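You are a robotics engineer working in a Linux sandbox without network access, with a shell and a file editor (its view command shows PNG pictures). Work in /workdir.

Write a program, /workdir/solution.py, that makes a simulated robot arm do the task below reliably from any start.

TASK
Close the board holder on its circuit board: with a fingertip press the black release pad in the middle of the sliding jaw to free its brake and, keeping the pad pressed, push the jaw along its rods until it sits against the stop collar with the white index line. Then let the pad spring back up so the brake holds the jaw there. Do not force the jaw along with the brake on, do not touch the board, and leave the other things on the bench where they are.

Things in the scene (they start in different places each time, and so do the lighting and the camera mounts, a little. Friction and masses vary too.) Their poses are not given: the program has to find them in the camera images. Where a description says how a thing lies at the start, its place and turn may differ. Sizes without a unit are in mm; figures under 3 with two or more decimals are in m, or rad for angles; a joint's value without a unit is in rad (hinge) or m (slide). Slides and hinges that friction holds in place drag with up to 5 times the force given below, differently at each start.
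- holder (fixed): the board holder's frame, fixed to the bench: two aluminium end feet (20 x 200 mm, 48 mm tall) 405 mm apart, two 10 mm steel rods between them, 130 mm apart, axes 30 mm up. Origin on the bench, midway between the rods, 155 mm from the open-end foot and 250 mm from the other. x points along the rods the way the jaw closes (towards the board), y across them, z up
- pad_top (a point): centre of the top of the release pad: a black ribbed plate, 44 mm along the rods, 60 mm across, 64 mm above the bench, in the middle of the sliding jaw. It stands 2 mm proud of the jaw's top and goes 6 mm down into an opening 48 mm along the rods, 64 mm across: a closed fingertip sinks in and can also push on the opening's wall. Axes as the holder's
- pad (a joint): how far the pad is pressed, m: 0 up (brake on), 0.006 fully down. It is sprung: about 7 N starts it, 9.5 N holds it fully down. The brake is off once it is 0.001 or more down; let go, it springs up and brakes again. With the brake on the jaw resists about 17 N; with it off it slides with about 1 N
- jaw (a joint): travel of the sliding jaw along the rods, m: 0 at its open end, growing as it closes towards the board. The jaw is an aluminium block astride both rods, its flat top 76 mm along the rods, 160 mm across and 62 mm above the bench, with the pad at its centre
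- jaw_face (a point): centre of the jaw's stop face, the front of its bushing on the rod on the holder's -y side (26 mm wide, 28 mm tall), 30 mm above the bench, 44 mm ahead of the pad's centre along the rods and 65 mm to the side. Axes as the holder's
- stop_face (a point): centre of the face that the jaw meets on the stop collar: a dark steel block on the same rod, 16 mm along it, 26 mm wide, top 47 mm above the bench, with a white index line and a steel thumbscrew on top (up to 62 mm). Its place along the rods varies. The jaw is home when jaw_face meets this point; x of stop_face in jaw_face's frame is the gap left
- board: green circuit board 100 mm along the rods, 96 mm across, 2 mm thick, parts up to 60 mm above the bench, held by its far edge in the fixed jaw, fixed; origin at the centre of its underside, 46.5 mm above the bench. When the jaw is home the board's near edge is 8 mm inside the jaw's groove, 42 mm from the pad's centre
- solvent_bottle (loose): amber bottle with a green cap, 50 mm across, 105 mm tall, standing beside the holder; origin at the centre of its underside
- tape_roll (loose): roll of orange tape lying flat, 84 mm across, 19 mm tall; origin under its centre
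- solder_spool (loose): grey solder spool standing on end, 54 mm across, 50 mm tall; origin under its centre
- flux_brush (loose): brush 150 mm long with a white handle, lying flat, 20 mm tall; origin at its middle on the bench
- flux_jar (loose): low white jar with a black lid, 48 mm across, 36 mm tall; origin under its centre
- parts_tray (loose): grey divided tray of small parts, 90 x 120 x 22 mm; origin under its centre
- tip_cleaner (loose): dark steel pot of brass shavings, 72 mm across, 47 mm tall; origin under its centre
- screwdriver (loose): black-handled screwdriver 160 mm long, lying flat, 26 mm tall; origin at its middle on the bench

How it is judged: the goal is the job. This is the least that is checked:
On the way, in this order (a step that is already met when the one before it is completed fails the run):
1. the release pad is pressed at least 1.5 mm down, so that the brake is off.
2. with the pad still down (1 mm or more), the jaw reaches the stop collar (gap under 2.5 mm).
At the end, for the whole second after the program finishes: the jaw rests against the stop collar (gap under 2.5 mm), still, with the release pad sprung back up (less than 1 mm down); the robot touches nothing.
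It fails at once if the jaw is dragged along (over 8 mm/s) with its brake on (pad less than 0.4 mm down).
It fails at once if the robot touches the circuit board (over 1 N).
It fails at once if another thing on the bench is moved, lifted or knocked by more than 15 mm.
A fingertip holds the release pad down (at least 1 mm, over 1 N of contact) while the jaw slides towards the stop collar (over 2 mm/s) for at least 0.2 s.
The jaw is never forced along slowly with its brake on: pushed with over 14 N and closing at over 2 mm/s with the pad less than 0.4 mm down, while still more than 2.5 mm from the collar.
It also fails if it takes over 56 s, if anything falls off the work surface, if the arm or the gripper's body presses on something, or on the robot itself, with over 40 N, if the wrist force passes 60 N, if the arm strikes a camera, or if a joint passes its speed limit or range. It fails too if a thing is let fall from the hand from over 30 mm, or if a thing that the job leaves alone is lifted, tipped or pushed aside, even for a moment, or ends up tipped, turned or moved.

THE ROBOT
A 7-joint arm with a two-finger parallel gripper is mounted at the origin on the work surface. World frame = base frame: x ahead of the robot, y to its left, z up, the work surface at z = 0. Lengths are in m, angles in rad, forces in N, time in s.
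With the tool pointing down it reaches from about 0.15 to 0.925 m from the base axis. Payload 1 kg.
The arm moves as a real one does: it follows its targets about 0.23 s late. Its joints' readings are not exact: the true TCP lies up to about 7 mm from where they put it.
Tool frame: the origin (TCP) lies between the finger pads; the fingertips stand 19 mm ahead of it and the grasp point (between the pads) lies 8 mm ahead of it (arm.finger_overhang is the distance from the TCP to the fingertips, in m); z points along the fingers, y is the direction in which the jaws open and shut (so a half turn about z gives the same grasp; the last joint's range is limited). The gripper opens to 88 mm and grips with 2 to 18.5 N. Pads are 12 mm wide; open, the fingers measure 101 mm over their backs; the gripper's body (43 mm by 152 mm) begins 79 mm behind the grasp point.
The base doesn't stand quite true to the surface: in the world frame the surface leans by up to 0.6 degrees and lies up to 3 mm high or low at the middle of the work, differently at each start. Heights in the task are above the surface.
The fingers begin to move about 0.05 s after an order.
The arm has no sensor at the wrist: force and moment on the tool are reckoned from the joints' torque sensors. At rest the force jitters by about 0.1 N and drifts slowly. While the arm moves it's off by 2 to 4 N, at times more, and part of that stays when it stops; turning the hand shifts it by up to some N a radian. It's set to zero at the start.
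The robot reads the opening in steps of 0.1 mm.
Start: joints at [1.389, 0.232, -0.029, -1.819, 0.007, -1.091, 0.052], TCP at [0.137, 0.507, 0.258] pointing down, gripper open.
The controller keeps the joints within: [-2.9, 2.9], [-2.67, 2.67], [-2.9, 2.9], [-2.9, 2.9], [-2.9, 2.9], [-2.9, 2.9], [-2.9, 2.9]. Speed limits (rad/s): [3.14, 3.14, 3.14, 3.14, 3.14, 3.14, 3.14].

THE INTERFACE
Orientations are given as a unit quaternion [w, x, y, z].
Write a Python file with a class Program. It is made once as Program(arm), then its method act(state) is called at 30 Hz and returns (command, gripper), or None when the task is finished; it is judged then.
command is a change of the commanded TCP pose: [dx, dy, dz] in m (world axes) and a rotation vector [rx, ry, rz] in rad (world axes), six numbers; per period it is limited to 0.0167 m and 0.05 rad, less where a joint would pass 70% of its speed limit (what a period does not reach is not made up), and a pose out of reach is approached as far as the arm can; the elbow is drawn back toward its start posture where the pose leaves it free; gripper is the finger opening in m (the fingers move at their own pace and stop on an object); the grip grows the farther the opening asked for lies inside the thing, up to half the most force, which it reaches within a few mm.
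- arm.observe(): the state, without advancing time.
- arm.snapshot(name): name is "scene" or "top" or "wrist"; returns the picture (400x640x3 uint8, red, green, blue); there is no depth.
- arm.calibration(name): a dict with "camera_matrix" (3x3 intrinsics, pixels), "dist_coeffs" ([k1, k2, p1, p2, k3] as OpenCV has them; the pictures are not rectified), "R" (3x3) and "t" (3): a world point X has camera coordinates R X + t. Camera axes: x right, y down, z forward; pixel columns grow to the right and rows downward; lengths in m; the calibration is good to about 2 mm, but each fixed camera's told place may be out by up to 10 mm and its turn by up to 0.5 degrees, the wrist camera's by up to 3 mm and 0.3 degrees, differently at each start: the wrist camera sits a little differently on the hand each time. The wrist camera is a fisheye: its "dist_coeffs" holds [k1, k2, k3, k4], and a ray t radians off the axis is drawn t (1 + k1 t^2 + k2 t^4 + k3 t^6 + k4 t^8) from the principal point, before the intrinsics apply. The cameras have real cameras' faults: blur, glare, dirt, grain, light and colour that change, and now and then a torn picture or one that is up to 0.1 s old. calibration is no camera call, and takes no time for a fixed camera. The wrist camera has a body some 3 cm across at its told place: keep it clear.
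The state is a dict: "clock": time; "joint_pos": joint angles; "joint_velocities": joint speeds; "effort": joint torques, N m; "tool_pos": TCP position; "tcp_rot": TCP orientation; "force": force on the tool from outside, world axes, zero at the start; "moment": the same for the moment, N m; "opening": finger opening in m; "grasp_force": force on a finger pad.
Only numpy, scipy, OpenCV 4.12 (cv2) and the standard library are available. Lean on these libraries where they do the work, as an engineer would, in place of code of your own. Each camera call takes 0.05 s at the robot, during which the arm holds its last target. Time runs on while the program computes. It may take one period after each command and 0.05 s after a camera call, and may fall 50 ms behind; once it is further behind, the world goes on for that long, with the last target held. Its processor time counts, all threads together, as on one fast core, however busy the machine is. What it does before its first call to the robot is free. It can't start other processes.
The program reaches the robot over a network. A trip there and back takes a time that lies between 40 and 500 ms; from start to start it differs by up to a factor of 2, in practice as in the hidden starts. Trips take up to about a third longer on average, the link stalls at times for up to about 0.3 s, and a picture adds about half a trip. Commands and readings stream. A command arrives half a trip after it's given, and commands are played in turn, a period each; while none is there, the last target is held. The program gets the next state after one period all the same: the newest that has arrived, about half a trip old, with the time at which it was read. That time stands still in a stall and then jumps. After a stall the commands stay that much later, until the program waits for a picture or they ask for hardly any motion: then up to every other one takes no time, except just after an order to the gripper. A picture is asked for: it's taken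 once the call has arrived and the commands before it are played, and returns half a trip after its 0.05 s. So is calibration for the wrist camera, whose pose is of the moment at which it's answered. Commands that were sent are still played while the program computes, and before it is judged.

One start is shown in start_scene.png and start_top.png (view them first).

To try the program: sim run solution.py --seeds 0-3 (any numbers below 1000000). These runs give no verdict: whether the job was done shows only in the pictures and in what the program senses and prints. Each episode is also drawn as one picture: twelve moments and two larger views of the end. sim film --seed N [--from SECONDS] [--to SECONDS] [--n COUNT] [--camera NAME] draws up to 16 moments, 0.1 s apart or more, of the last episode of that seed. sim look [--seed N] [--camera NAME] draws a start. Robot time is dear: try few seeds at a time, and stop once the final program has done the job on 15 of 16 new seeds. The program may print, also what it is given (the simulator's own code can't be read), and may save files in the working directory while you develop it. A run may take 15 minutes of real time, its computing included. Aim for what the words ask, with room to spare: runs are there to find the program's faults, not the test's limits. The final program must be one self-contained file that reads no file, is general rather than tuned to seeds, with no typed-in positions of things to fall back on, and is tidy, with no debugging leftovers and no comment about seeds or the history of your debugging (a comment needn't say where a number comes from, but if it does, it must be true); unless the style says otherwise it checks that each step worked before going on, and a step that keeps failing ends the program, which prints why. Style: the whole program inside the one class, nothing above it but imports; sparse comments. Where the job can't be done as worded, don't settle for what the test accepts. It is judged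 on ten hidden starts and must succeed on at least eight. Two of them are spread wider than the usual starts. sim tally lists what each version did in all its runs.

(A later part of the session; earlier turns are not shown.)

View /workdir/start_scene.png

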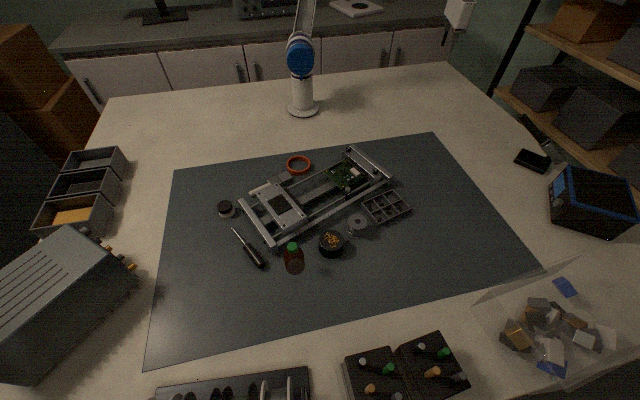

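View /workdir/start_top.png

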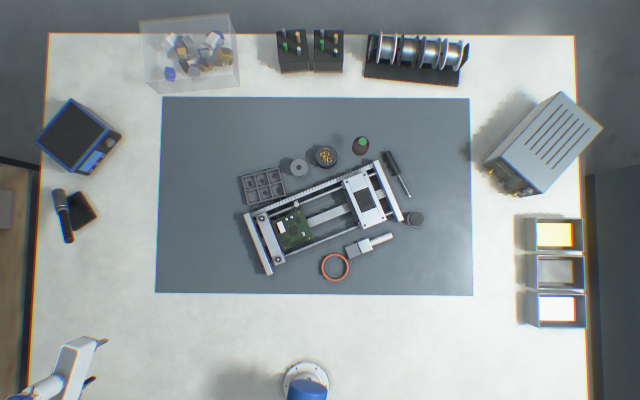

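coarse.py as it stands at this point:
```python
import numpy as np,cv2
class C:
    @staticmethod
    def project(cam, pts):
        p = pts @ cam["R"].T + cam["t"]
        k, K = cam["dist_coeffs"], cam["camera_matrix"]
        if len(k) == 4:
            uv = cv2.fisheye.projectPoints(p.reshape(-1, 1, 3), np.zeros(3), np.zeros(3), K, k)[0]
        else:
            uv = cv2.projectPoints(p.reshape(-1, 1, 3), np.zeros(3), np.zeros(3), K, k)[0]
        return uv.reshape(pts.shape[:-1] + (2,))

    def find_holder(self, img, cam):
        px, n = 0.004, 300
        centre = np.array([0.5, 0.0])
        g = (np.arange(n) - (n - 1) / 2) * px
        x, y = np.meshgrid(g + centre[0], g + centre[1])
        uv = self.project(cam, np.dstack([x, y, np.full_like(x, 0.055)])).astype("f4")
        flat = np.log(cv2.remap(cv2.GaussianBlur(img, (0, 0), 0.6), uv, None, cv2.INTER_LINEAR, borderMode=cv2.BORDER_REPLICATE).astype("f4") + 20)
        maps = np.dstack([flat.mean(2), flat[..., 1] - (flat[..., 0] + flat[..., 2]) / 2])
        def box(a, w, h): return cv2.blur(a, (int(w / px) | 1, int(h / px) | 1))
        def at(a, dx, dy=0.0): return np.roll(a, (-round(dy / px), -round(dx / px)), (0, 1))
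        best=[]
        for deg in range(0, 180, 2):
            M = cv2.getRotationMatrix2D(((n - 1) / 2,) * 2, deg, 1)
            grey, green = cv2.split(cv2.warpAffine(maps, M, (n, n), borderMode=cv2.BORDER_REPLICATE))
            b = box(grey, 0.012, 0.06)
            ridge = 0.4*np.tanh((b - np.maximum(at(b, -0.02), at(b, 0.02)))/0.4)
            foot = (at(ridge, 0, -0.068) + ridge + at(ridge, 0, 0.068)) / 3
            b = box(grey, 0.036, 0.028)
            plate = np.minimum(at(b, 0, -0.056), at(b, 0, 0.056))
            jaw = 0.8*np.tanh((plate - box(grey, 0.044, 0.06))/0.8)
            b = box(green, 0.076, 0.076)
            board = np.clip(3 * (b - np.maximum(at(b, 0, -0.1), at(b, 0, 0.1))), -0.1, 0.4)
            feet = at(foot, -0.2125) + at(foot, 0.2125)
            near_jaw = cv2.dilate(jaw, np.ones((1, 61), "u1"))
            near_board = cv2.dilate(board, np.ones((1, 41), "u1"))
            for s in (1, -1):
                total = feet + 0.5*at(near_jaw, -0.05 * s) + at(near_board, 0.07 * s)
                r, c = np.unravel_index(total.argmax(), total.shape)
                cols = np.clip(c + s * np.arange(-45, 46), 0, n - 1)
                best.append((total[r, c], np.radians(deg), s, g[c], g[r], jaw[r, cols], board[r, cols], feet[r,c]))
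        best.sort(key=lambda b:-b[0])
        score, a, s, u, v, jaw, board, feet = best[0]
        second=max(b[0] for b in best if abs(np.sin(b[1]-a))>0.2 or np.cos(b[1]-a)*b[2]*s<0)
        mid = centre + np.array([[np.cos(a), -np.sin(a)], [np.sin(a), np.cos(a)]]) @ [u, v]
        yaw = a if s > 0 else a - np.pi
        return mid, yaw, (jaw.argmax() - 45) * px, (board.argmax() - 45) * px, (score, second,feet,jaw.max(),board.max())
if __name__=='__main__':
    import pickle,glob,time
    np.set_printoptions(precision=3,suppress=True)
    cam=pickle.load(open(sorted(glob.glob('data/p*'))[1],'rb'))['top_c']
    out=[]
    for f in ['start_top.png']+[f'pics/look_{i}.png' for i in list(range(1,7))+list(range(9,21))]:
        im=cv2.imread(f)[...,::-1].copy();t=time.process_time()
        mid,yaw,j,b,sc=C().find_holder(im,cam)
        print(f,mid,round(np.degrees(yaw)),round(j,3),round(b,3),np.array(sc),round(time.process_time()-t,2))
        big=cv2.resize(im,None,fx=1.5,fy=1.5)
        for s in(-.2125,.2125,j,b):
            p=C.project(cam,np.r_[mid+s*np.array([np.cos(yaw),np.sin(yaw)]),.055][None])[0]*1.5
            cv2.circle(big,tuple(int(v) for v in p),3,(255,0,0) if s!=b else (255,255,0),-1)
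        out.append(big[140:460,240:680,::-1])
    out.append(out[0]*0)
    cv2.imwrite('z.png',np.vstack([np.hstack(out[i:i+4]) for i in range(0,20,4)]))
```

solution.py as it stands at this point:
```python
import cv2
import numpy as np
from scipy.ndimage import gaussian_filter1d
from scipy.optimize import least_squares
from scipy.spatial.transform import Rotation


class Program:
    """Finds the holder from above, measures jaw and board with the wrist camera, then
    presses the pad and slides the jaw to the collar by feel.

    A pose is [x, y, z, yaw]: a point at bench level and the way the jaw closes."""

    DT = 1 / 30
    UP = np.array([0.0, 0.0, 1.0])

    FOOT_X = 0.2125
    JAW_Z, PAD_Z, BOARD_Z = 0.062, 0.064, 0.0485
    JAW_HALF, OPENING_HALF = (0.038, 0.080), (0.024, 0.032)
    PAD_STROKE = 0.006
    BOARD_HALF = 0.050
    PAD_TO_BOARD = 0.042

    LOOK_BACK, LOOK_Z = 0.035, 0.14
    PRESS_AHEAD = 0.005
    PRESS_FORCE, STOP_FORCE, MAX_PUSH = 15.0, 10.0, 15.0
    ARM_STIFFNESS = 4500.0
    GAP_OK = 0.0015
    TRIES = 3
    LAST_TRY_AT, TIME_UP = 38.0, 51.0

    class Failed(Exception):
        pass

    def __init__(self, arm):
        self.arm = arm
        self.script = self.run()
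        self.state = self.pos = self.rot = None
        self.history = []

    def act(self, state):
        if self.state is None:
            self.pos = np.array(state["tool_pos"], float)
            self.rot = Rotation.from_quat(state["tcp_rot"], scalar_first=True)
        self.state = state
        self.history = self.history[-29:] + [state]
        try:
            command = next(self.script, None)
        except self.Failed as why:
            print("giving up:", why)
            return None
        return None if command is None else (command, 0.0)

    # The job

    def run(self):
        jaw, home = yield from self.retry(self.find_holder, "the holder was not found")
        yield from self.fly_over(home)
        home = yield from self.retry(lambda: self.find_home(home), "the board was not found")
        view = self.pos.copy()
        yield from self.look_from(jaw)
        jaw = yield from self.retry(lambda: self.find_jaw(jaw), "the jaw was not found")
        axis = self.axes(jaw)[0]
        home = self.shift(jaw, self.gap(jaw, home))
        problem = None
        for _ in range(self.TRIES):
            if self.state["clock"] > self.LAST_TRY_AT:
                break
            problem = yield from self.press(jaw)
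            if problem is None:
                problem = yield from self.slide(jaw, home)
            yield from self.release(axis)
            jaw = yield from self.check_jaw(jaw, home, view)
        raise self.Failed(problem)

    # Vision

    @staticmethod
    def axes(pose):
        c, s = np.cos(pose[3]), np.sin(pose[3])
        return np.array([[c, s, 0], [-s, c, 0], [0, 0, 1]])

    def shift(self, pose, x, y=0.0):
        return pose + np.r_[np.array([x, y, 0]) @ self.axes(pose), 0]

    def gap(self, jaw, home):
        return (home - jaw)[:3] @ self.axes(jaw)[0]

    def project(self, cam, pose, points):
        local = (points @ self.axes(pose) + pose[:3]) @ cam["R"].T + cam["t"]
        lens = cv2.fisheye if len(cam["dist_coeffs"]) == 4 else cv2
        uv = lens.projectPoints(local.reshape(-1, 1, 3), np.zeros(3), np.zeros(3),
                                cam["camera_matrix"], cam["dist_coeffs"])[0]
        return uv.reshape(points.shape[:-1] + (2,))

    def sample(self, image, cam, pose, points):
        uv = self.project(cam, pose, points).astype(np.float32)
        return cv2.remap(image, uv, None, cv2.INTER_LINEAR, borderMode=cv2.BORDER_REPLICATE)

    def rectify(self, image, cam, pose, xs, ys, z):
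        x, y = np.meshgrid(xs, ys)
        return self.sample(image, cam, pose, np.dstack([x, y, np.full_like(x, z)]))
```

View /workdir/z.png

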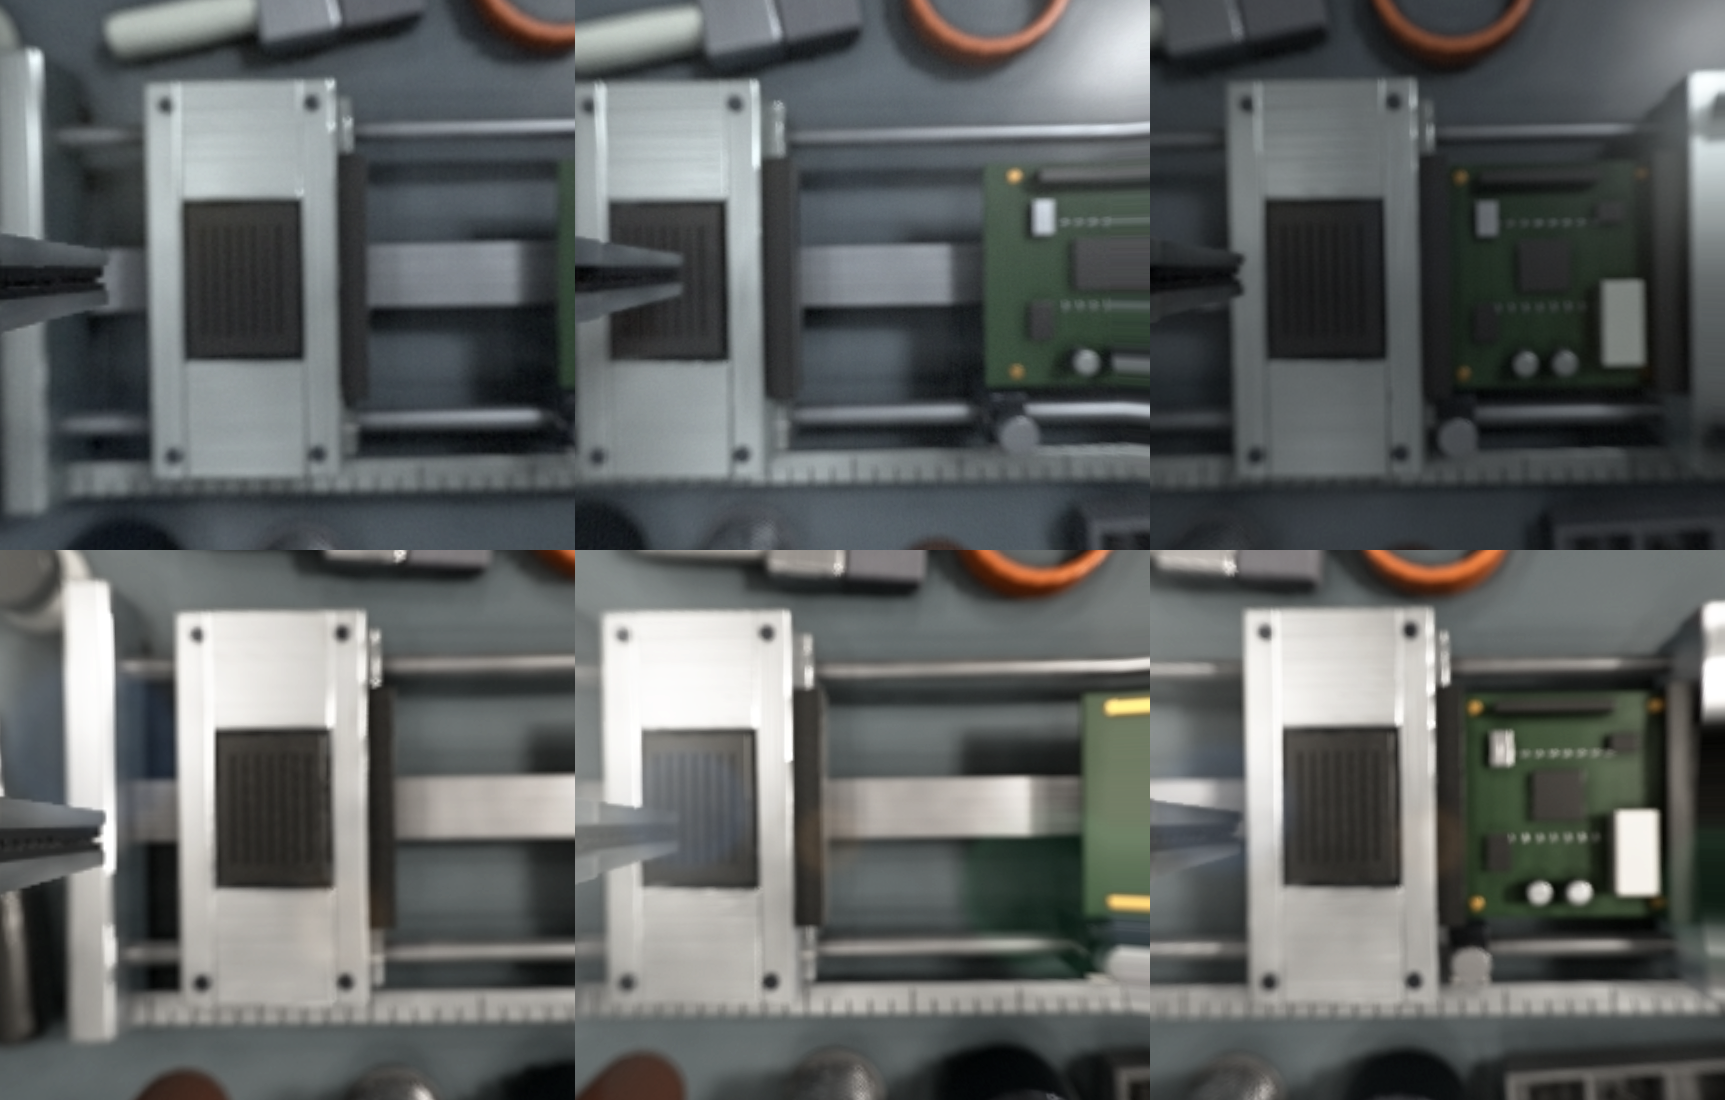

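```bash
cd /workdir; cat > solution.py <<'E'
import cv2
import numpy as np
from scipy.ndimage import gaussian_filter1d
from scipy.optimize import least_squares
from scipy.spatial.transform import Rotation


class Program:
    """Finds the holder with a fixed camera, measures jaw and board with the wrist camera,
    then presses the pad and slides the jaw to the collar by feel.

    A pose is [x, y, z, yaw]: a point at bench level and the way the jaw closes."""

    DT = 1 / 30
    UP = np.array([0.0, 0.0, 1.0])

    FOOT_X, RULER_Y = 0.2125, -0.092
    JAW_Z, PAD_Z, BOARD_Z = 0.062, 0.064, 0.0485
    JAW_HALF, OPENING_HALF = (0.038, 0.080), (0.024, 0.032)
    PAD_STROKE, PAD_TO_BOARD, BOARD_HALF = 0.006, 0.042, 0.050

    LOOK_BACK, LOOK_Z = 0.035, 0.145
    PRESS_AHEAD = 0.005
    TOUCH_FORCE, HOLD_FORCE, PRESS_FORCE = 3.5, 11.0, 16.0
    STOP_FORCE, MAX_PUSH = 9.5, 15.0
    COMPLIANCE = 1e-4  # m/s per N
    GAP_OK = 0.0015
    TRIES, LAST_TRY_AT, TIME_UP = 3, 38.0, 49.0

    class Failed(Exception):
        pass

    def __init__(self, arm):
        self.arm = arm
        self.script = self.run()
        self.state = self.pos = self.rot = None
        self.history = []
        self.bias = np.zeros(3)

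    def act(self, state):
        if self.state is None:
            self.pos = np.array(state["tool_pos"], float)
            self.rot = Rotation.from_quat(state["tcp_rot"], scalar_first=True)
        self.state = state
        self.history = self.history[-29:] + [state]
        try:
            command = next(self.script, None)
        except self.Failed as why:
            print("giving up:", why)
            return None
        return None if command is None else (command, 0.0)

    # The job

    def run(self):
        jaw, home = yield from self.survey()
        for _ in range(self.TRIES):
            start, before = None, self.gap(jaw, home)
            try:
                start = yield from self.press(jaw)
                yield from self.slide(jaw, before)
                problem = None
            except self.Failed as why:
                problem = why
            if start is not None:
                moved = (self.state["tool_pos"] - start) @ self.axes(jaw)[0]
                jaw = self.shift(jaw, min(moved, before))
            yield from self.release(jaw)
            jaw = yield from self.measure(self.fit_jaw, jaw, "jaw")
            gap = self.gap(jaw, home)
            if problem is None and gap < self.GAP_OK:
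                print(f"jaw is against the collar (gap seen: {gap * 1000:.1f} mm)")
                return
            print(f"{problem or 'the jaw stopped short'} (gap seen: {gap * 1000:.1f} mm)")
            if self.state["clock"] > self.LAST_TRY_AT:
                break
        raise self.Failed("could not confirm that the jaw is against the collar")

    def survey(self):
        """Returns the pad's pose now and its pose with the jaw home."""
        views = [(self.arm.snapshot(name), self.arm.calibration(name)) for name in ("top", "scene")]
        for image, cam in views:
            try:
                jaw, travel = self.find_holder(image, cam)
                jaw = yield from self.measure(self.fit_jaw, jaw, "jaw")
                home = yield from self.measure(self.fit_home, self.shift(jaw, travel), "board")
                return jaw, home
            except self.Failed as why:
                print(why)
        raise self.Failed("the holder could not be located")

    def measure(self, fit, guess, name):
        for attempt in range(self.TRIES):
            view = self.shift(guess, -self.LOOK_BACK - 0.008 * attempt)
            yield from self.move(np.r_[view[:2], self.LOOK_Z], guess[3])
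            yield from self.settle()
            pose = fit(self.arm.snapshot("wrist"), self.arm.calibration("wrist"), guess)
            if pose is not None:
                return pose
        raise self.Failed(f"the wrist camera did not find the {name}")

    def press(self, jaw):
        """Pushes the pad right down and returns where the TCP then is."""
        top = self.shift(jaw, self.PRESS_AHEAD)[:3] + (self.PAD_Z + self.arm.finger_overhang) * self.UP
        yield from self.move(top + 0.03 * self.UP, jaw[3])
        yield from self.move(top + 0.012 * self.UP, speed=0.06)
        yield from self.settle()
        free = [s["force"] for s in self.history[-5:]]
        while True:
            free.append(self.state["force"])
            self.bias = np.median(free, axis=0)
            if self.force(3)[2] > self.TOUCH_FORCE:
                break
            if self.pos[2] < top[2] - 0.022:
                raise self.Failed("the fingertip did not meet the pad")
            yield self.creep(-0.006 * self.UP)
        touch = self.state["tool_pos"][2]
        yield from self.move(np.r_[self.pos[:2], touch - self.PAD_STROKE - 0.0025], speed=0.015)
        yield from self.wait(0.5)
        deadline = self.state["clock"] + 5.0
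        while self.force()[2] < self.HOLD_FORCE + 2.0:
            if self.state["clock"] > deadline:
                raise self.Failed("the pad did not bottom out")
            yield self.creep(-0.001 * self.UP)
        if touch - self.state["tool_pos"][2] < self.PAD_STROKE / 2:
            raise self.Failed("the pad did not go down")
        return np.array(self.state["tool_pos"])

    def slide(self, jaw, travel):
        """Keeps the pad down and pushes until the jaw is felt to stop."""
        axes = self.axes(jaw)
        start, speed = np.array(self.state["tool_pos"]), 0.0
        while True:
            along, side, press = axes @ self.force()
            push, left = -along, travel - (self.pos - start) @ axes[0]
            moved, _, risen = axes @ (self.state["tool_pos"] - start)
            if moved > travel - 0.008:
                if push > self.MAX_PUSH or push > self.STOP_FORCE and self.stalled(axes[0]):
                    return
            elif push > self.MAX_PUSH:
                raise self.Failed("the jaw would not slide")
            if risen > self.PAD_STROKE - 0.002:
                raise self.Failed("the pad came up during the slide")
            # The fingertip may slip across the pad until it meets the opening's wall.
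            if moved > travel + self.OPENING_HALF[0] + 0.004:
                raise self.Failed("the collar was not felt")
            if self.state["clock"] > self.TIME_UP:
                raise self.Failed("out of time")
            wanted = np.interp(left, [-0.002, 0.008], [0.007, 0.025])
            wanted *= np.interp(push, [6.0, 11.0], [1.0, 0.4]) * (press > self.HOLD_FORCE)
            speed = min(wanted, speed + 0.03 * self.DT)
            give = self.COMPLIANCE * np.array([side, press - self.PRESS_FORCE])
            yield self.creep(np.r_[speed, give] @ axes)

    def release(self, jaw):
        """Lifts off still leaning on the collar, so that the brake takes the jaw there."""
        axis = self.axes(jaw)[0]
        yield from self.wait(0.5)
        lead = max((self.pos - self.state["tool_pos"]) @ axis, 0.0)
        yield from self.move(self.pos - 0.35 * lead * axis, speed=0.02)
        yield from self.move(self.pos + 0.03 * self.UP, speed=0.035)

    # Motion and touch

    def step(self, pos, rot):
        command = np.r_[pos - self.pos, (rot * self.rot.inv()).as_rotvec()]
        self.pos, self.rot = pos, rot
        return command

    def creep(self, velocity):
        """One period at this velocity, or none while the link delivers no fresh readings."""
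        fresh = self.state["clock"] > self.history[-4]["clock"]
        return self.step(self.pos + velocity * self.DT * fresh, self.rot)

    def move(self, goal, yaw=None, speed=0.3):
        pos, rot, turn = self.pos, self.rot, np.zeros(3)
        if yaw is not None:
            turn = (Rotation.from_euler("xz", [np.pi, yaw]) * rot.inv()).as_rotvec()
        distance = np.linalg.norm(goal - pos)
        duration = max(1.5 * distance / speed, np.sqrt(6 * distance), 1.5 * np.linalg.norm(turn), 0.2)
        for t in np.linspace(0, 1, int(duration / self.DT) + 2)[1:]:
            share = t * t * (3 - 2 * t)
            yield self.step(pos + share * (goal - pos), Rotation.from_rotvec(share * turn) * rot)

    def wait(self, seconds):
        for _ in range(round(seconds / self.DT)):
            yield np.zeros(6)

    def settle(self):
        for _ in range(20):
            yield from self.wait(0.15)
            error = np.linalg.norm(self.state["tool_pos"] - self.pos)
            drift = np.linalg.norm(self.state["tool_pos"] - self.history[-5]["tool_pos"])
            if error < 0.003 and drift < 0.0004:
                return
        raise self.Failed("the arm did not reach its target")

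    def force(self, samples=6):
        return np.mean([s["force"] for s in self.history[-samples:]], axis=0) - self.bias

    def stalled(self, axis):
        old = self.history[-12]
        elapsed = self.state["clock"] - old["clock"]
        return elapsed > 0.25 and (self.state["tool_pos"] - old["tool_pos"]) @ axis < 0.0012 * elapsed

    # Geometry

    @staticmethod
    def axes(pose):
        c, s = np.cos(pose[3]), np.sin(pose[3])
        return np.array([[c, s, 0], [-s, c, 0], [0, 0, 1]])

    def shift(self, pose, x, y=0.0):
        return pose + np.r_[np.array([x, y, 0]) @ self.axes(pose), 0]

    def gap(self, jaw, home):
        return (home - jaw)[:3] @ self.axes(jaw)[0]

    def project(self, cam, pose, points):
        local = (points @ self.axes(pose) + pose[:3]) @ cam["R"].T + cam["t"]
        lens = cv2.fisheye if len(cam["dist_coeffs"]) == 4 else cv2
        uv = lens.projectPoints(local.reshape(-1, 1, 3), np.zeros(3), np.zeros(3),
                                cam["camera_matrix"], cam["dist_coeffs"])[0]
        return uv.reshape(points.shape[:-1] + (2,))

    def sample(self, image, cam, pose, points):
        uv = self.project(cam, pose, points).astype(np.float32)
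        return cv2.remap(image.astype(np.float32), uv, None, cv2.INTER_LINEAR,
                         borderMode=cv2.BORDER_REPLICATE)

    def rectify(self, image, cam, pose, xs, ys, z):
        x, y = np.meshgrid(xs, ys)
        return self.sample(image, cam, pose, np.dstack([x, y, np.full_like(x, z)]))

    # Vision

    @staticmethod
    def greenness(image):
        return image[..., 1] - (image[..., 0] + image[..., 2]) / 2

    @staticmethod
    def patch(image, px, size, x=0.0, y=0.0):
        """For each pixel, the mean of a box of this size centred (x, y) away from it."""
        mean = cv2.blur(image, (int(size[0] / px) | 1, int(size[1] / px) | 1))
        return np.roll(mean, (-round(y / px), -round(x / px)), (0, 1))

    def pad_contrast(self, grey, px):
        sides = [self.patch(grey, px, (0.044, 0.028), y=y) for y in (-0.052, 0.052)]
        return np.minimum(*sides) - self.patch(grey, px, (0.046, 0.062))

    def find_holder(self, image, cam):
        """Searches the bench for both feet, ruler, jaw and board in their known layout.
        Returns the rough pose of the pad and its rough travel."""
        px, n = 0.004, 300
        grid = (np.arange(n) - (n - 1) / 2) * px
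        bench = np.array([0.5, 0.0, 0.0, 0.0])
        flat = np.log(self.rectify(cv2.GaussianBlur(image, (0, 0), 0.6), cam, bench, grid, grid, 0.055) + 20)
        maps = np.dstack([flat.mean(axis=2), self.greenness(flat)])

        def at(a, x=0.0, y=0.0):
            return np.roll(a, (-round(y / px), -round(x / px)), (0, 1))

        def ridge(a, size, x, y, limit):
            mean = self.patch(a, px, size)
            return limit * np.tanh((mean - np.maximum(at(mean, x, y), at(mean, -x, -y))) / limit)

        best = (-np.inf,)
        for degrees in range(0, 360, 2):
            turn = cv2.getRotationMatrix2D(((n - 1) / 2, (n - 1) / 2), degrees, 1)
            grey, green = cv2.split(cv2.warpAffine(maps, turn, (n, n), borderMode=cv2.BORDER_REPLICATE))
            bar = ridge(grey, (0.012, 0.06), 0.02, 0, 0.4)
            foot = (at(bar, y=-0.068) + bar + at(bar, y=0.068)) / 3
            ruler = self.patch(ridge(grey, (0.06, 0.008), 0, 0.014, 0.3), px, (0.34, 0), y=self.RULER_Y)
            jaw = 0.4 * np.tanh(self.pad_contrast(grey, px) / 0.8)
            board = 3 * ridge(green, (0.076, 0.076), 0, 0.1, 0.13)
            score = (at(foot, -self.FOOT_X) + at(foot, self.FOOT_X) + ruler
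                     + at(cv2.dilate(jaw, np.ones((1, 47), np.uint8)), -0.084)
                     + at(cv2.dilate(board, np.ones((1, 41), np.uint8)), 0.068))
            row, col = np.unravel_index(score.argmax(), score.shape)
            if score[row, col] > best[0]:
                best = (score[row, col], degrees, row, col, jaw[row], board[row])
        score, degrees, row, col, jaw, board = best
        if score < 0.4:
            raise self.Failed("no holder in the fixed camera's picture")

        def peak(profile, low, high):
            steps = np.arange(round(low / px), round(high / px) + 1)
            return steps[profile.take(col + steps, mode="wrap").argmax()] * px

        jaw_x, board_x = peak(jaw, -0.176, 0.008), peak(board, -0.012, 0.148)
        bench[3] = np.radians(degrees)
        travel = board_x - self.BOARD_HALF - self.PAD_TO_BOARD - jaw_x
        return self.shift(bench, grid[col] + jaw_x, grid[row]), travel

    def outline(self, half, sign):
        """Points round a rectangle on the jaw's top, and the way from dark to bright at each."""
        points, normals = [], []
        for axis in (0, 1):
            for side in (-1, 1):
                normal, tangent = side * np.eye(3)[axis], np.eye(3)[1 - axis]
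                for s in np.arange(0.005 - half[1 - axis], half[1 - axis] - 0.004, 0.003):
                    points.append(half[axis] * normal + s * tangent + self.JAW_Z * self.UP)
                    normals.append(sign * normal)
        return np.array(points), np.array(normals)

    def fit_jaw(self, image, cam, guess):
        """Fits the outlines of the jaw's top and of the pad's opening; None if they don't match."""
        grey = cv2.GaussianBlur(image.astype(np.float32).mean(axis=2), (0, 0), 0.7)
        px = 0.001
        grid = np.arange(-110, 111) * px
        contrast = self.pad_contrast(self.rectify(grey, cam, guess, grid, grid, self.JAW_Z), px)
        near = np.abs(grid) <= 0.04
        col, row = cv2.minMaxLoc(contrast[np.ix_(near, near)])[3]
        pose = self.shift(guess, grid[near][col], grid[near][row])

        inner, outer = self.outline(self.OPENING_HALF, 1), self.outline(self.JAW_HALF, -1)
        points, normals = np.vstack([inner[0], outer[0]]), np.vstack([inner[1], outer[1]])
        for reach in (0.008, 0.005, 0.003, 0.003):
            offsets = np.arange(-reach, reach, 0.0002)
            lines = points[:, None] + offsets[:, None] * normals[:, None]
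            slope = gaussian_filter1d(self.sample(grey, cam, pose, lines), 3, order=1, mode="nearest")
            edges = self.project(cam, pose, lines[np.arange(len(points)), slope.argmax(axis=1)])
            across = self.project(cam, pose, points + 0.001 * normals) - self.project(cam, pose, points)
            across /= (across ** 2).sum(axis=1, keepdims=True)

            def misses_mm(p):
                return ((self.project(cam, p, points) - edges) * across).sum(axis=1)

            fit = least_squares(misses_mm, pose, loss="cauchy", f_scale=0.6, x_scale=[1, 1, 3, 15])
            pose = fit.x
        hits = np.abs(fit.fun) < 1.2
        matched = hits[:len(inner[0])].mean() > 0.6 and hits[len(inner[0]):].mean() > 0.5
        return pose if matched and abs(pose[2]) < 0.02 else None

    def fit_home(self, image, cam, guess):
        """The pad's pose with the jaw home, from the board's near edge; None if it isn't seen."""
        xs, ys = np.arange(-0.035, 0.035, 0.0002), np.arange(-0.04, 0.0401, 0.001)
        flat = self.rectify(image, cam, guess, xs + self.PAD_TO_BOARD, ys, self.BOARD_Z)
        strips = self.greenness(flat).reshape(9, -1, len(xs)).mean(axis=1)
        slope = gaussian_filter1d(strips, 6, order=1, mode="nearest")
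        edge = xs[np.median(slope, axis=0).argmax()]
        near = np.abs(xs - edge) < 0.007
        agree = np.abs(xs[near][slope[:, near].argmax(axis=1)] - edge) < 0.0015
        step = np.median(strips[:, near & (xs >= edge)]) - np.median(strips[:, near & (xs <= edge)])
        return self.shift(guess, edge) if agree.mean() > 0.6 and step > 2.0 else None
E
cat > v4.py <<'E'
import pickle,glob,numpy as np,cv2,time,re
np.set_printoptions(precision=4,suppress=True,linewidth=200)
src=open('solution.py').read()
src=src.replace("        if score < 0.4:","        print('  score',score,end=' ')\n        if score < 0.4:").replace("        matched =","        print('  hits',hits[:len(inner[0])].mean().round(2),hits[len(inner[0]):].mean().round(2),end=' ')\n        matched =").replace("        return self.shift(guess, edge) if","        print('  board',agree.mean(),step,end=' ')\n        return self.shift(guess, edge) if")
exec(src);P=Program(None)
for f in sorted(glob.glob('data/p*')):
    d=pickle.load(open(f,'rb'))
    for n in('top','scene'):
        t=time.process_time();print(n,P.find_holder(d[n],d[n+'_c']),time.process_time()-t)
cam=pickle.load(open(sorted(glob.glob('data/p*'))[1],'rb'))['top_c']
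for f in ['start_top.png']+[f'pics/look_{i}.png' for i in list(range(1,7))+list(range(9,21))]:
    print(f,P.find_holder(cv2.imread(f)[...,::-1].copy(),cam))
for k,f in enumerate(sorted(glob.glob('data/w*'))):
    log,pics,res=pickle.load(open(f,'rb'))
    g=P.shift(np.r_[res[0],0,res[1]],res[2]);tr=res[3]-res[2]-.092
    for i in range(4):
        t=time.process_time();j=P.fit_jaw(*pics[i][:2],g);print(i,j,time.process_time()-t)
        if i==0:j0=j
    for dx,dy,da in((.025,0,.05),(-.025,.02,-.05),(0,-.03,.08)): print('pert',P.fit_jaw(*pics[0][:2],P.shift(g,dx,dy)+[0,0,0,da]))
    for i in (0,2): 
        h=P.fit_home(*pics[i][:2],P.shift(j0,tr));print(h)
    for i in (4,5,6):
        j=P.fit_jaw(*pics[i][:2],h);print(i,j,j is not None and P.gap(j,h))
E
python3 v4.py
```

```text
  score 1.1276287 top (array([ 0.5106, -0.0741,  0.    ,  1.117 ]), np.float64(0.11599999999999999)) 0.49919293200000003
  score 1.0201222 scene (array([ 0.4819, -0.0691,  0.    ,  1.117 ]), np.float64(0.068)) 0.506139514
  score 1.4520676 top (array([ 0.5804, -0.0886,  0.    ,  1.6406]), np.float64(0.052000000000000005)) 0.49465666799999997
  score 1.1992298 scene (array([ 0.5958, -0.0795,  0.    ,  1.6406]), np.float64(0.048)) 0.5110752970000001
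  score 1.4775493 top (array([ 0.5114, -0.244 ,  0.    ,  1.1868]), np.float64(0.11200000000000002)) 0.49836297000000007
  score 1.3485497 scene (array([ 0.5166, -0.2418,  0.    ,  1.1868]), np.float64(0.10800000000000001)) 0.513179257
  score 1.3061466 top (array([0.6472, 0.0283, 0.    , 1.9897]), np.float64(0.07600000000000001)) 0.5293367529999999
  score 1.3538086 scene (array([0.672 , 0.0218, 0.    , 1.9897]), np.float64(0.064)) 0.5457424709999996
  score 1.4532014 start_top.png (array([ 0.5556, -0.1789,  0.    ,  1.9897]), np.float64(0.132))
  score 1.1105362 pics/look_1.png (array([ 0.4872, -0.0534,  0.    ,  1.1519]), np.float64(0.12))
  score 1.2999194 pics/look_2.png (array([0.6324, 0.0364, 0.    , 2.0595]), np.float64(0.076))
  score 1.4516453 pics/look_3.png (array([ 0.4862, -0.2209,  0.    ,  1.1868]), np.float64(0.10400000000000001))
  score 1.4568739 pics/look_4.png (array([ 0.5804, -0.0886,  0.    ,  1.6406]), np.float64(0.052000000000000005))
  score 1.4861908 pics/look_5.png (array([ 0.4642, -0.1473,  0.    ,  1.1868]), np.float64(0.068))
  score 1.4299692 pics/look_6.png (array([ 0.4824, -0.1573,  0.    ,  1.3963]), np.float64(0.09599999999999999))
  score 1.3661342 pics/look_9.png (array([ 0.5996, -0.0286,  0.    ,  1.4661]), np.float64(0.10399999999999998))
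  score 1.4912002 pics/look_10.png (array([ 0.5848, -0.0888,  0.    ,  1.2915]), np.float64(0.060000000000000005))
  score 1.4805709 pics/look_11.png (array([0.5162, 0.0234, 0.    , 1.85  ]), np.float64(0.132))
  score 1.1650801 pics/look_12.png (array([ 0.5165, -0.1608,  0.    ,  1.885 ]), np.float64(0.128))
  score 1.4383936 pics/look_13.png (array([ 0.5504, -0.1482,  0.    ,  1.2217]), np.float64(0.092))
  score 1.0402377 pics/look_14.png (array([ 0.5704, -0.0336,  0.    ,  1.1519]), np.float64(0.03999999999999999))
  score 1.5290976 pics/look_15.png (array([ 0.6082, -0.0568,  0.    ,  1.7802]), np.float64(0.10800000000000001))
  score 1.1122268 pics/look_16.png (array([0.4645, 0.0408, 0.    , 1.3963]), np.float64(0.04))
  score 1.4780145 pics/look_17.png (array([ 0.6455, -0.1833,  0.    ,  1.9199]), np.float64(0.1))
  score 1.4842749 pics/look_18.png (array([ 0.5574, -0.0628,  0.    ,  1.1519]), np.float64(0.096))
  score 1.5003049 pics/look_19.png (array([ 0.5587, -0.2788,  0.    ,  1.501 ]), np.float64(0.12400000000000003))
  score 1.4535235 pics/look_20.png (array([ 0.4484, -0.2419,  0.    ,  1.4661]), np.float64(0.05999999999999999))
  hits 1.0 0.99 0 [ 0.6613  0.0201 -0.0073  2.0075] 0.036647183999999555
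  hits 1.0 0.95 1 [ 0.6614  0.0204 -0.0069  2.0068] 0.02634259999999955
  hits 0.88 0.92 2 [ 0.6618  0.0201 -0.0065  2.0075] 0.027064179999999993
  hits 0.89 0.76 3 [ 0.6623  0.0192 -0.0075  2.0076] 0.029210102000000404
  hits 1.0 1.0 pert [ 0.6613  0.0201 -0.0074  2.0075]
  hits 1.0 1.0 pert [ 0.6613  0.0201 -0.0073  2.0076]
  hits 1.0 0.99 pert [ 0.6613  0.0201 -0.0073  2.0074]
  board 1.0 8.340142 [ 0.6236  0.1007 -0.0073  2.0075]
  board 1.0 8.615777 [ 0.6237  0.1005 -0.0073  2.0075]
  hits 0.88 0.77 4 [ 0.626   0.0989 -0.007   2.0057] 0.002470204310103573
  hits 0.89 0.93 5 [ 0.6252  0.1011 -0.0064  2.0063] 0.00011118027908806509
  hits 0.97 0.94 6 [ 0.6249  0.1013 -0.0066  2.0085] -0.00017658526913662414
  hits 1.0 0.97 0 [ 0.5084 -0.2441 -0.0079  1.1984] 0.02676602999999922
  hits 1.0 0.87 1 [ 0.5085 -0.2441 -0.0071  1.1987] 0.026790301000000127
  hits 0.92 0.83 2 [ 0.5085 -0.244  -0.0074  1.2022] 0.02726634000000061
  hits 0.83 0.92 3 [ 0.5083 -0.2439 -0.0078  1.2004] 0.025778920000000483
  hits 1.0 0.96 pert [ 0.5084 -0.2441 -0.0079  1.1983]
  hits 1.0 0.96 pert [ 0.5084 -0.2441 -0.0079  1.1983]
  hits 1.0 0.96 pert [ 0.5084 -0.2441 -0.0079  1.1984]
  board 1.0 11.158962 [ 0.5519 -0.1329 -0.0079  1.1984]
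  board 1.0 8.303358 [ 0.552  -0.1325 -0.0079  1.1984]
  hits 0.77 0.94 4 [ 0.5523 -0.1329 -0.0067  1.1971] 0.00018863645841030787
  hits 0.86 0.82 5 [ 0.5526 -0.1327 -0.0063  1.1975] -5.3250789828120726e-05
  hits 0.97 0.97 6 [ 0.5522 -0.1331 -0.007   1.1993] 0.0004876602229088031
```

```bash
cd /workdir; sed -i 's/np.arange(-0.035, 0.035, 0.0002)/np.arange(-0.055, 0.055, 0.0002)/' solution.py
cat > mkdev.sh <<'E'
cat solution.py > dev.py; cat >> dev.py <<'F'

import pickle,time
Base=Program
class Program(Base):
    def __init__(s,arm):
        Base.__init__(s,arm); s.log=[]; s.pics=[]
    def act(s,st):
        r=Base.act(s,st)
        g=s.script; tag=g.gi_yieldfrom.__name__ if g.gi_yieldfrom else '-'
        s.log.append((tag,s.pos.copy(),st,s.bias.copy()))
        if r is None: pickle.dump((s.log,s.pics),open(f'/workdir/data/d{time.time_ns()}.pkl','wb'))
        return r
    def fit_jaw(s,i,c,g):
        r=Base.fit_jaw(s,i,c,g); s.pics.append(('jaw',i,c,g,r)); print('jaw',np.round(g,4),r if r is None else np.round(r,4)); return r
    def fit_home(s,i,c,g):
        r=Base.fit_home(s,i,c,g); s.pics.append(('home',i,c,g,r)); print('home',np.round(g,4),r if r is None else np.round(r,4)); return r
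F
E
cat > v5.py <<'E'
import pickle,glob,numpy as np,cv2,sys
from solution import Program
P=Program(None)
np.set_printoptions(precision=1,suppress=True,linewidth=200)
fs=sorted(glob.glob('data/d*'))[-int(sys.argv[1]):];rows=[]
for f in fs:
    log,pics=pickle.load(open(f,'rb'))
    j=[p[4] for p in pics if p[0]=='jaw' and p[4] is not None];h=[p[4] for p in pics if p[0]=='home' and p[4] is not None][0]
    A=P.axes(j[0]);tr=P.gap(j[0],h)
    L=[l for l in log if l[0]!='survey'];W,H=1100,300
    im=np.full((H,W,3),255,'u1');t=np.array([l[2]['clock'] for l in L]);x=(t-t[0])*45
    F=np.array([A@(l[2]['force']-l[3]) for l in L]);Q=np.array([A@(l[2]['tool_pos']-j[0][:3]) for l in L])*1e3;C=np.array([A@(l[1]-j[0][:3]) for l in L])*1e3
    for v in range(-20,31,10): cv2.line(im,(0,180-v*6),(W,180-v*6),(200,200,200) if v else (90,90,90))
    for y,c in((F[:,0],(0,0,255)),(F[:,1],(0,170,0)),(F[:,2],(255,0,0)),(Q[:,2]-83,(0,0,0)),(Q[:,0]-5-tr*1e3,(200,0,200)),(C[:,0]-5-tr*1e3,(0,160,255))):
        cv2.polylines(im,[np.c_[x,180-6*y].astype('i4')],False,c,1,cv2.LINE_AA)
    for i in range(1,len(L)):
        if L[i][0]!=L[i-1][0]: cv2.line(im,(int(x[i]),0),(int(x[i]),H),(150,150,150));cv2.putText(im,f'{L[i][0]} {t[i]:.1f}',(int(x[i]),12),0,.4,(0,0,0))
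    p=pics[-1];a=P.rectify(p[1],p[2],h,np.arange(-.06,.12,.0006),np.arange(.09,-.0897,-.0006),.062)[...,::-1]
    rows.append(np.hstack([im,cv2.resize(cv2.normalize(a,None,0,255,cv2.NORM_MINMAX).astype('u1'),(300,300))]))
cv2.imwrite('z.png',np.vstack(rows))
E
sh mkdev.sh; sim run dev.py --seeds 0,3,12,14 || sim run dev.py --seeds 0-3; python3 v5.py 4
```

View /workdir/z.png

```text
seed 0: ran (25.99 s, 0.55 s of it while the program computed)
  peaks (forces smoothed over 0.04 s; joint_speed as a share of its limit): {'wrist_N': 24.09, 'joint_speed': 0.25}
  printed:
    jaw [ 0.5106 -0.0741  0.      1.117 ] [ 5.0890e-01 -7.2600e-02  5.0000e-04  1.1323e+00]
    home [5.5820e-01 3.2500e-02 5.0000e-04 1.1323e+00] [5.5730e-01 3.0500e-02 5.0000e-04 1.1323e+00]
    jaw [5.5730e-01 3.0500e-02 5.0000e-04 1.1323e+00] [0.5591 0.0302 0.002  1.1327]
    jaw is against the collar (gap seen: -0.6 mm)
seed 3: ran (25.47 s, 0.53 s of it while the program computed)
  peaks (forces smoothed over 0.04 s; joint_speed as a share of its limit): {'wrist_N': 19.29, 'joint_speed': 0.29}
  printed:
    jaw [ 0.5804 -0.0886  0.      1.6406] [ 0.5836 -0.0771 -0.0074  1.6668]
    home [ 0.5786 -0.0253 -0.0074  1.6668] [ 0.5772 -0.0108 -0.0074  1.6668]
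    jaw [ 0.5772 -0.0108 -0.0074  1.6668] [ 0.5783 -0.0104 -0.007   1.6673]
    jaw is against the collar (gap seen: -0.3 mm)
seed 12: ran (29.05 s, 0.55 s of it while the program computed)
  peaks (forces smoothed over 0.04 s; joint_speed as a share of its limit): {'wrist_N': 19.61, 'joint_speed': 0.29}
  printed:
    jaw [ 0.628  -0.073   0.      1.7802] [ 6.3070e-01 -7.2900e-02 -1.0000e-03  1.7877e+00]
    home [ 6.0740e-01  3.2500e-02 -1.0000e-03  1.7877e+00] [ 6.0500e-01  4.3500e-02 -1.0000e-03  1.7877e+00]
    jaw [ 6.0500e-01  4.3500e-02 -1.0000e-03  1.7877e+00] [ 0.6062  0.0445 -0.0025  1.7881]
    jaw is against the collar (gap seen: -0.7 mm)
seed 14: ran (29.98 s, 0.61 s of it while the program computed)
  peaks (forces smoothed over 0.04 s; joint_speed as a share of its limit): {'wrist_N': 18.16, 'joint_speed': 0.32}
  printed:
    jaw [ 0.6383 -0.1987  0.      1.9199] [ 0.6466 -0.1992 -0.0038  1.9184]
    home [ 0.6125 -0.1052 -0.0038  1.9184] [ 0.609  -0.0954 -0.0038  1.9184]
    jaw [ 0.609  -0.0954 -0.0038  1.9184] [ 0.6097 -0.0954 -0.0032  1.9202]
    jaw is against the collar (gap seen: 0.2 mm)
seed 0 drawn, picture: /workdir/pics/film_10_0.png
seed 3 drawn, picture: /workdir/pics/film_10_3.png
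seed 12 drawn, picture: /workdir/pics/film_10_12.png
seed 14 drawn, picture: /workdir/pics/film_10_14.png
4 run
```

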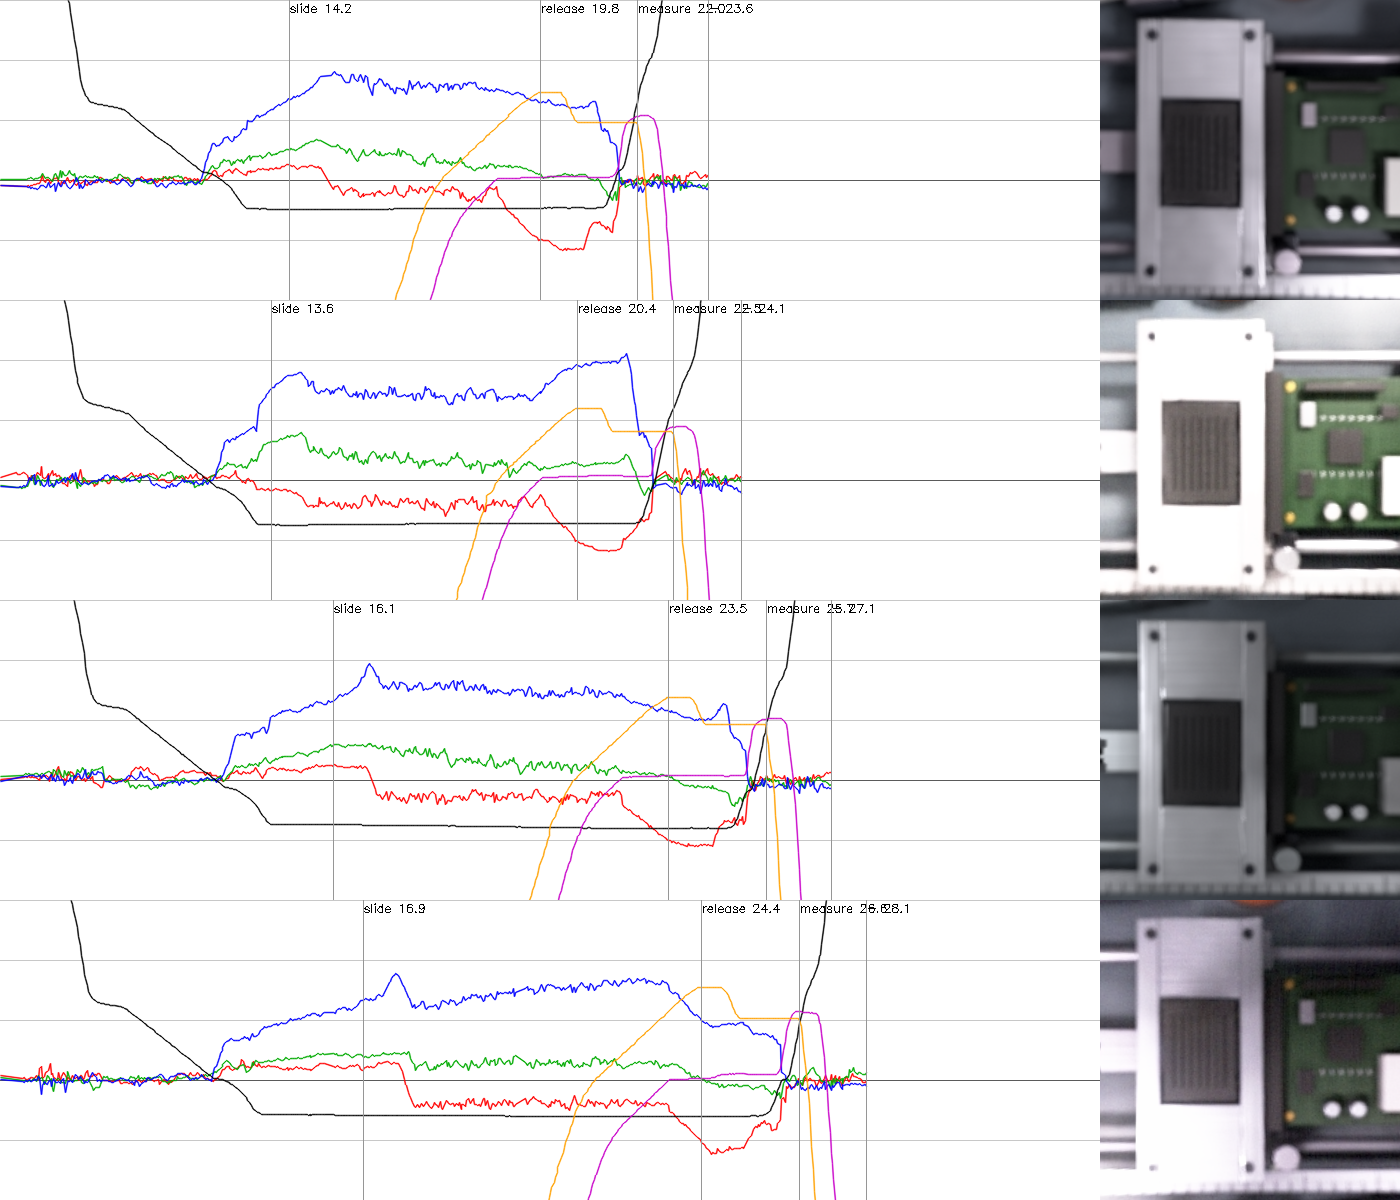

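```bash
cd /workdir; sed -i 's/yield self.creep(-0.001 \* self.UP)/yield self.creep(-0.002 * self.UP)/; s/GAP_OK = 0.0015/GAP_OK = 0.002/; s/3, 38.0, 49.0/3, 37.0, 47.0/' solution.py; sh mkdev.sh
cp dev.py fault1.py; cat >> fault1.py <<'E'
    n=0
    def press(s,jaw):
        s.n+=1
        return (yield from Base.press(s,s.shift(jaw,0,.052) if s.n==1 else jaw))
E
cp dev.py fault2.py; cat >> fault2.py <<'E'
    n=0
    def slide(s,jaw,travel):
        s.n+=1
        p0=s.pos.copy()
        for c in Base.slide(s,jaw,travel):
            yield c
            if s.n==1 and (s.pos-p0)@s.axes(jaw)[0]>travel+.001: return
E
sim run fault1.py --seeds 17; sim run fault2.py --seeds 18; python3 v5.py 2
```

View /workdir/z.png

```text
seed 17: stopped at 13.67 s: the force at the wrist passed 60 N (13.67 s, 0.46 s of it while the program computed)
  peaks (forces smoothed over 0.04 s; joint_speed as a share of its limit): {'wrist_N': 60.1, 'joint_speed': 0.36}
  printed:
    jaw [ 0.4457 -0.2296  0.      1.4661] [ 0.4611 -0.2327 -0.0035  1.4557]
    home [ 0.4685 -0.1691 -0.0035  1.4557] [ 0.4694 -0.1612 -0.0035  1.4557]
seed 17 drawn, picture: /workdir/pics/film_11_17.png
1 run
seed 18: ran (24.59 s, 0.57 s of it while the program computed)
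  peaks (forces smoothed over 0.04 s; joint_speed as a share of its limit): {'wrist_N': 17.47, 'joint_speed': 0.23}
  printed:
    jaw [0.5635 0.0024 0.     1.1868] [ 0.5646 -0.0025 -0.0022  1.1884]
    home [ 0.6063  0.1014 -0.0022  1.1884] [ 0.6117  0.1148 -0.0022  1.1884]
    jaw [ 0.6096  0.1094 -0.0022  1.1884] [ 0.612   0.1142 -0.0016  1.1896]
    jaw is against the collar (gap seen: 0.4 mm)
seed 18 drawn, picture: /workdir/pics/film_12_18.png
1 run
```

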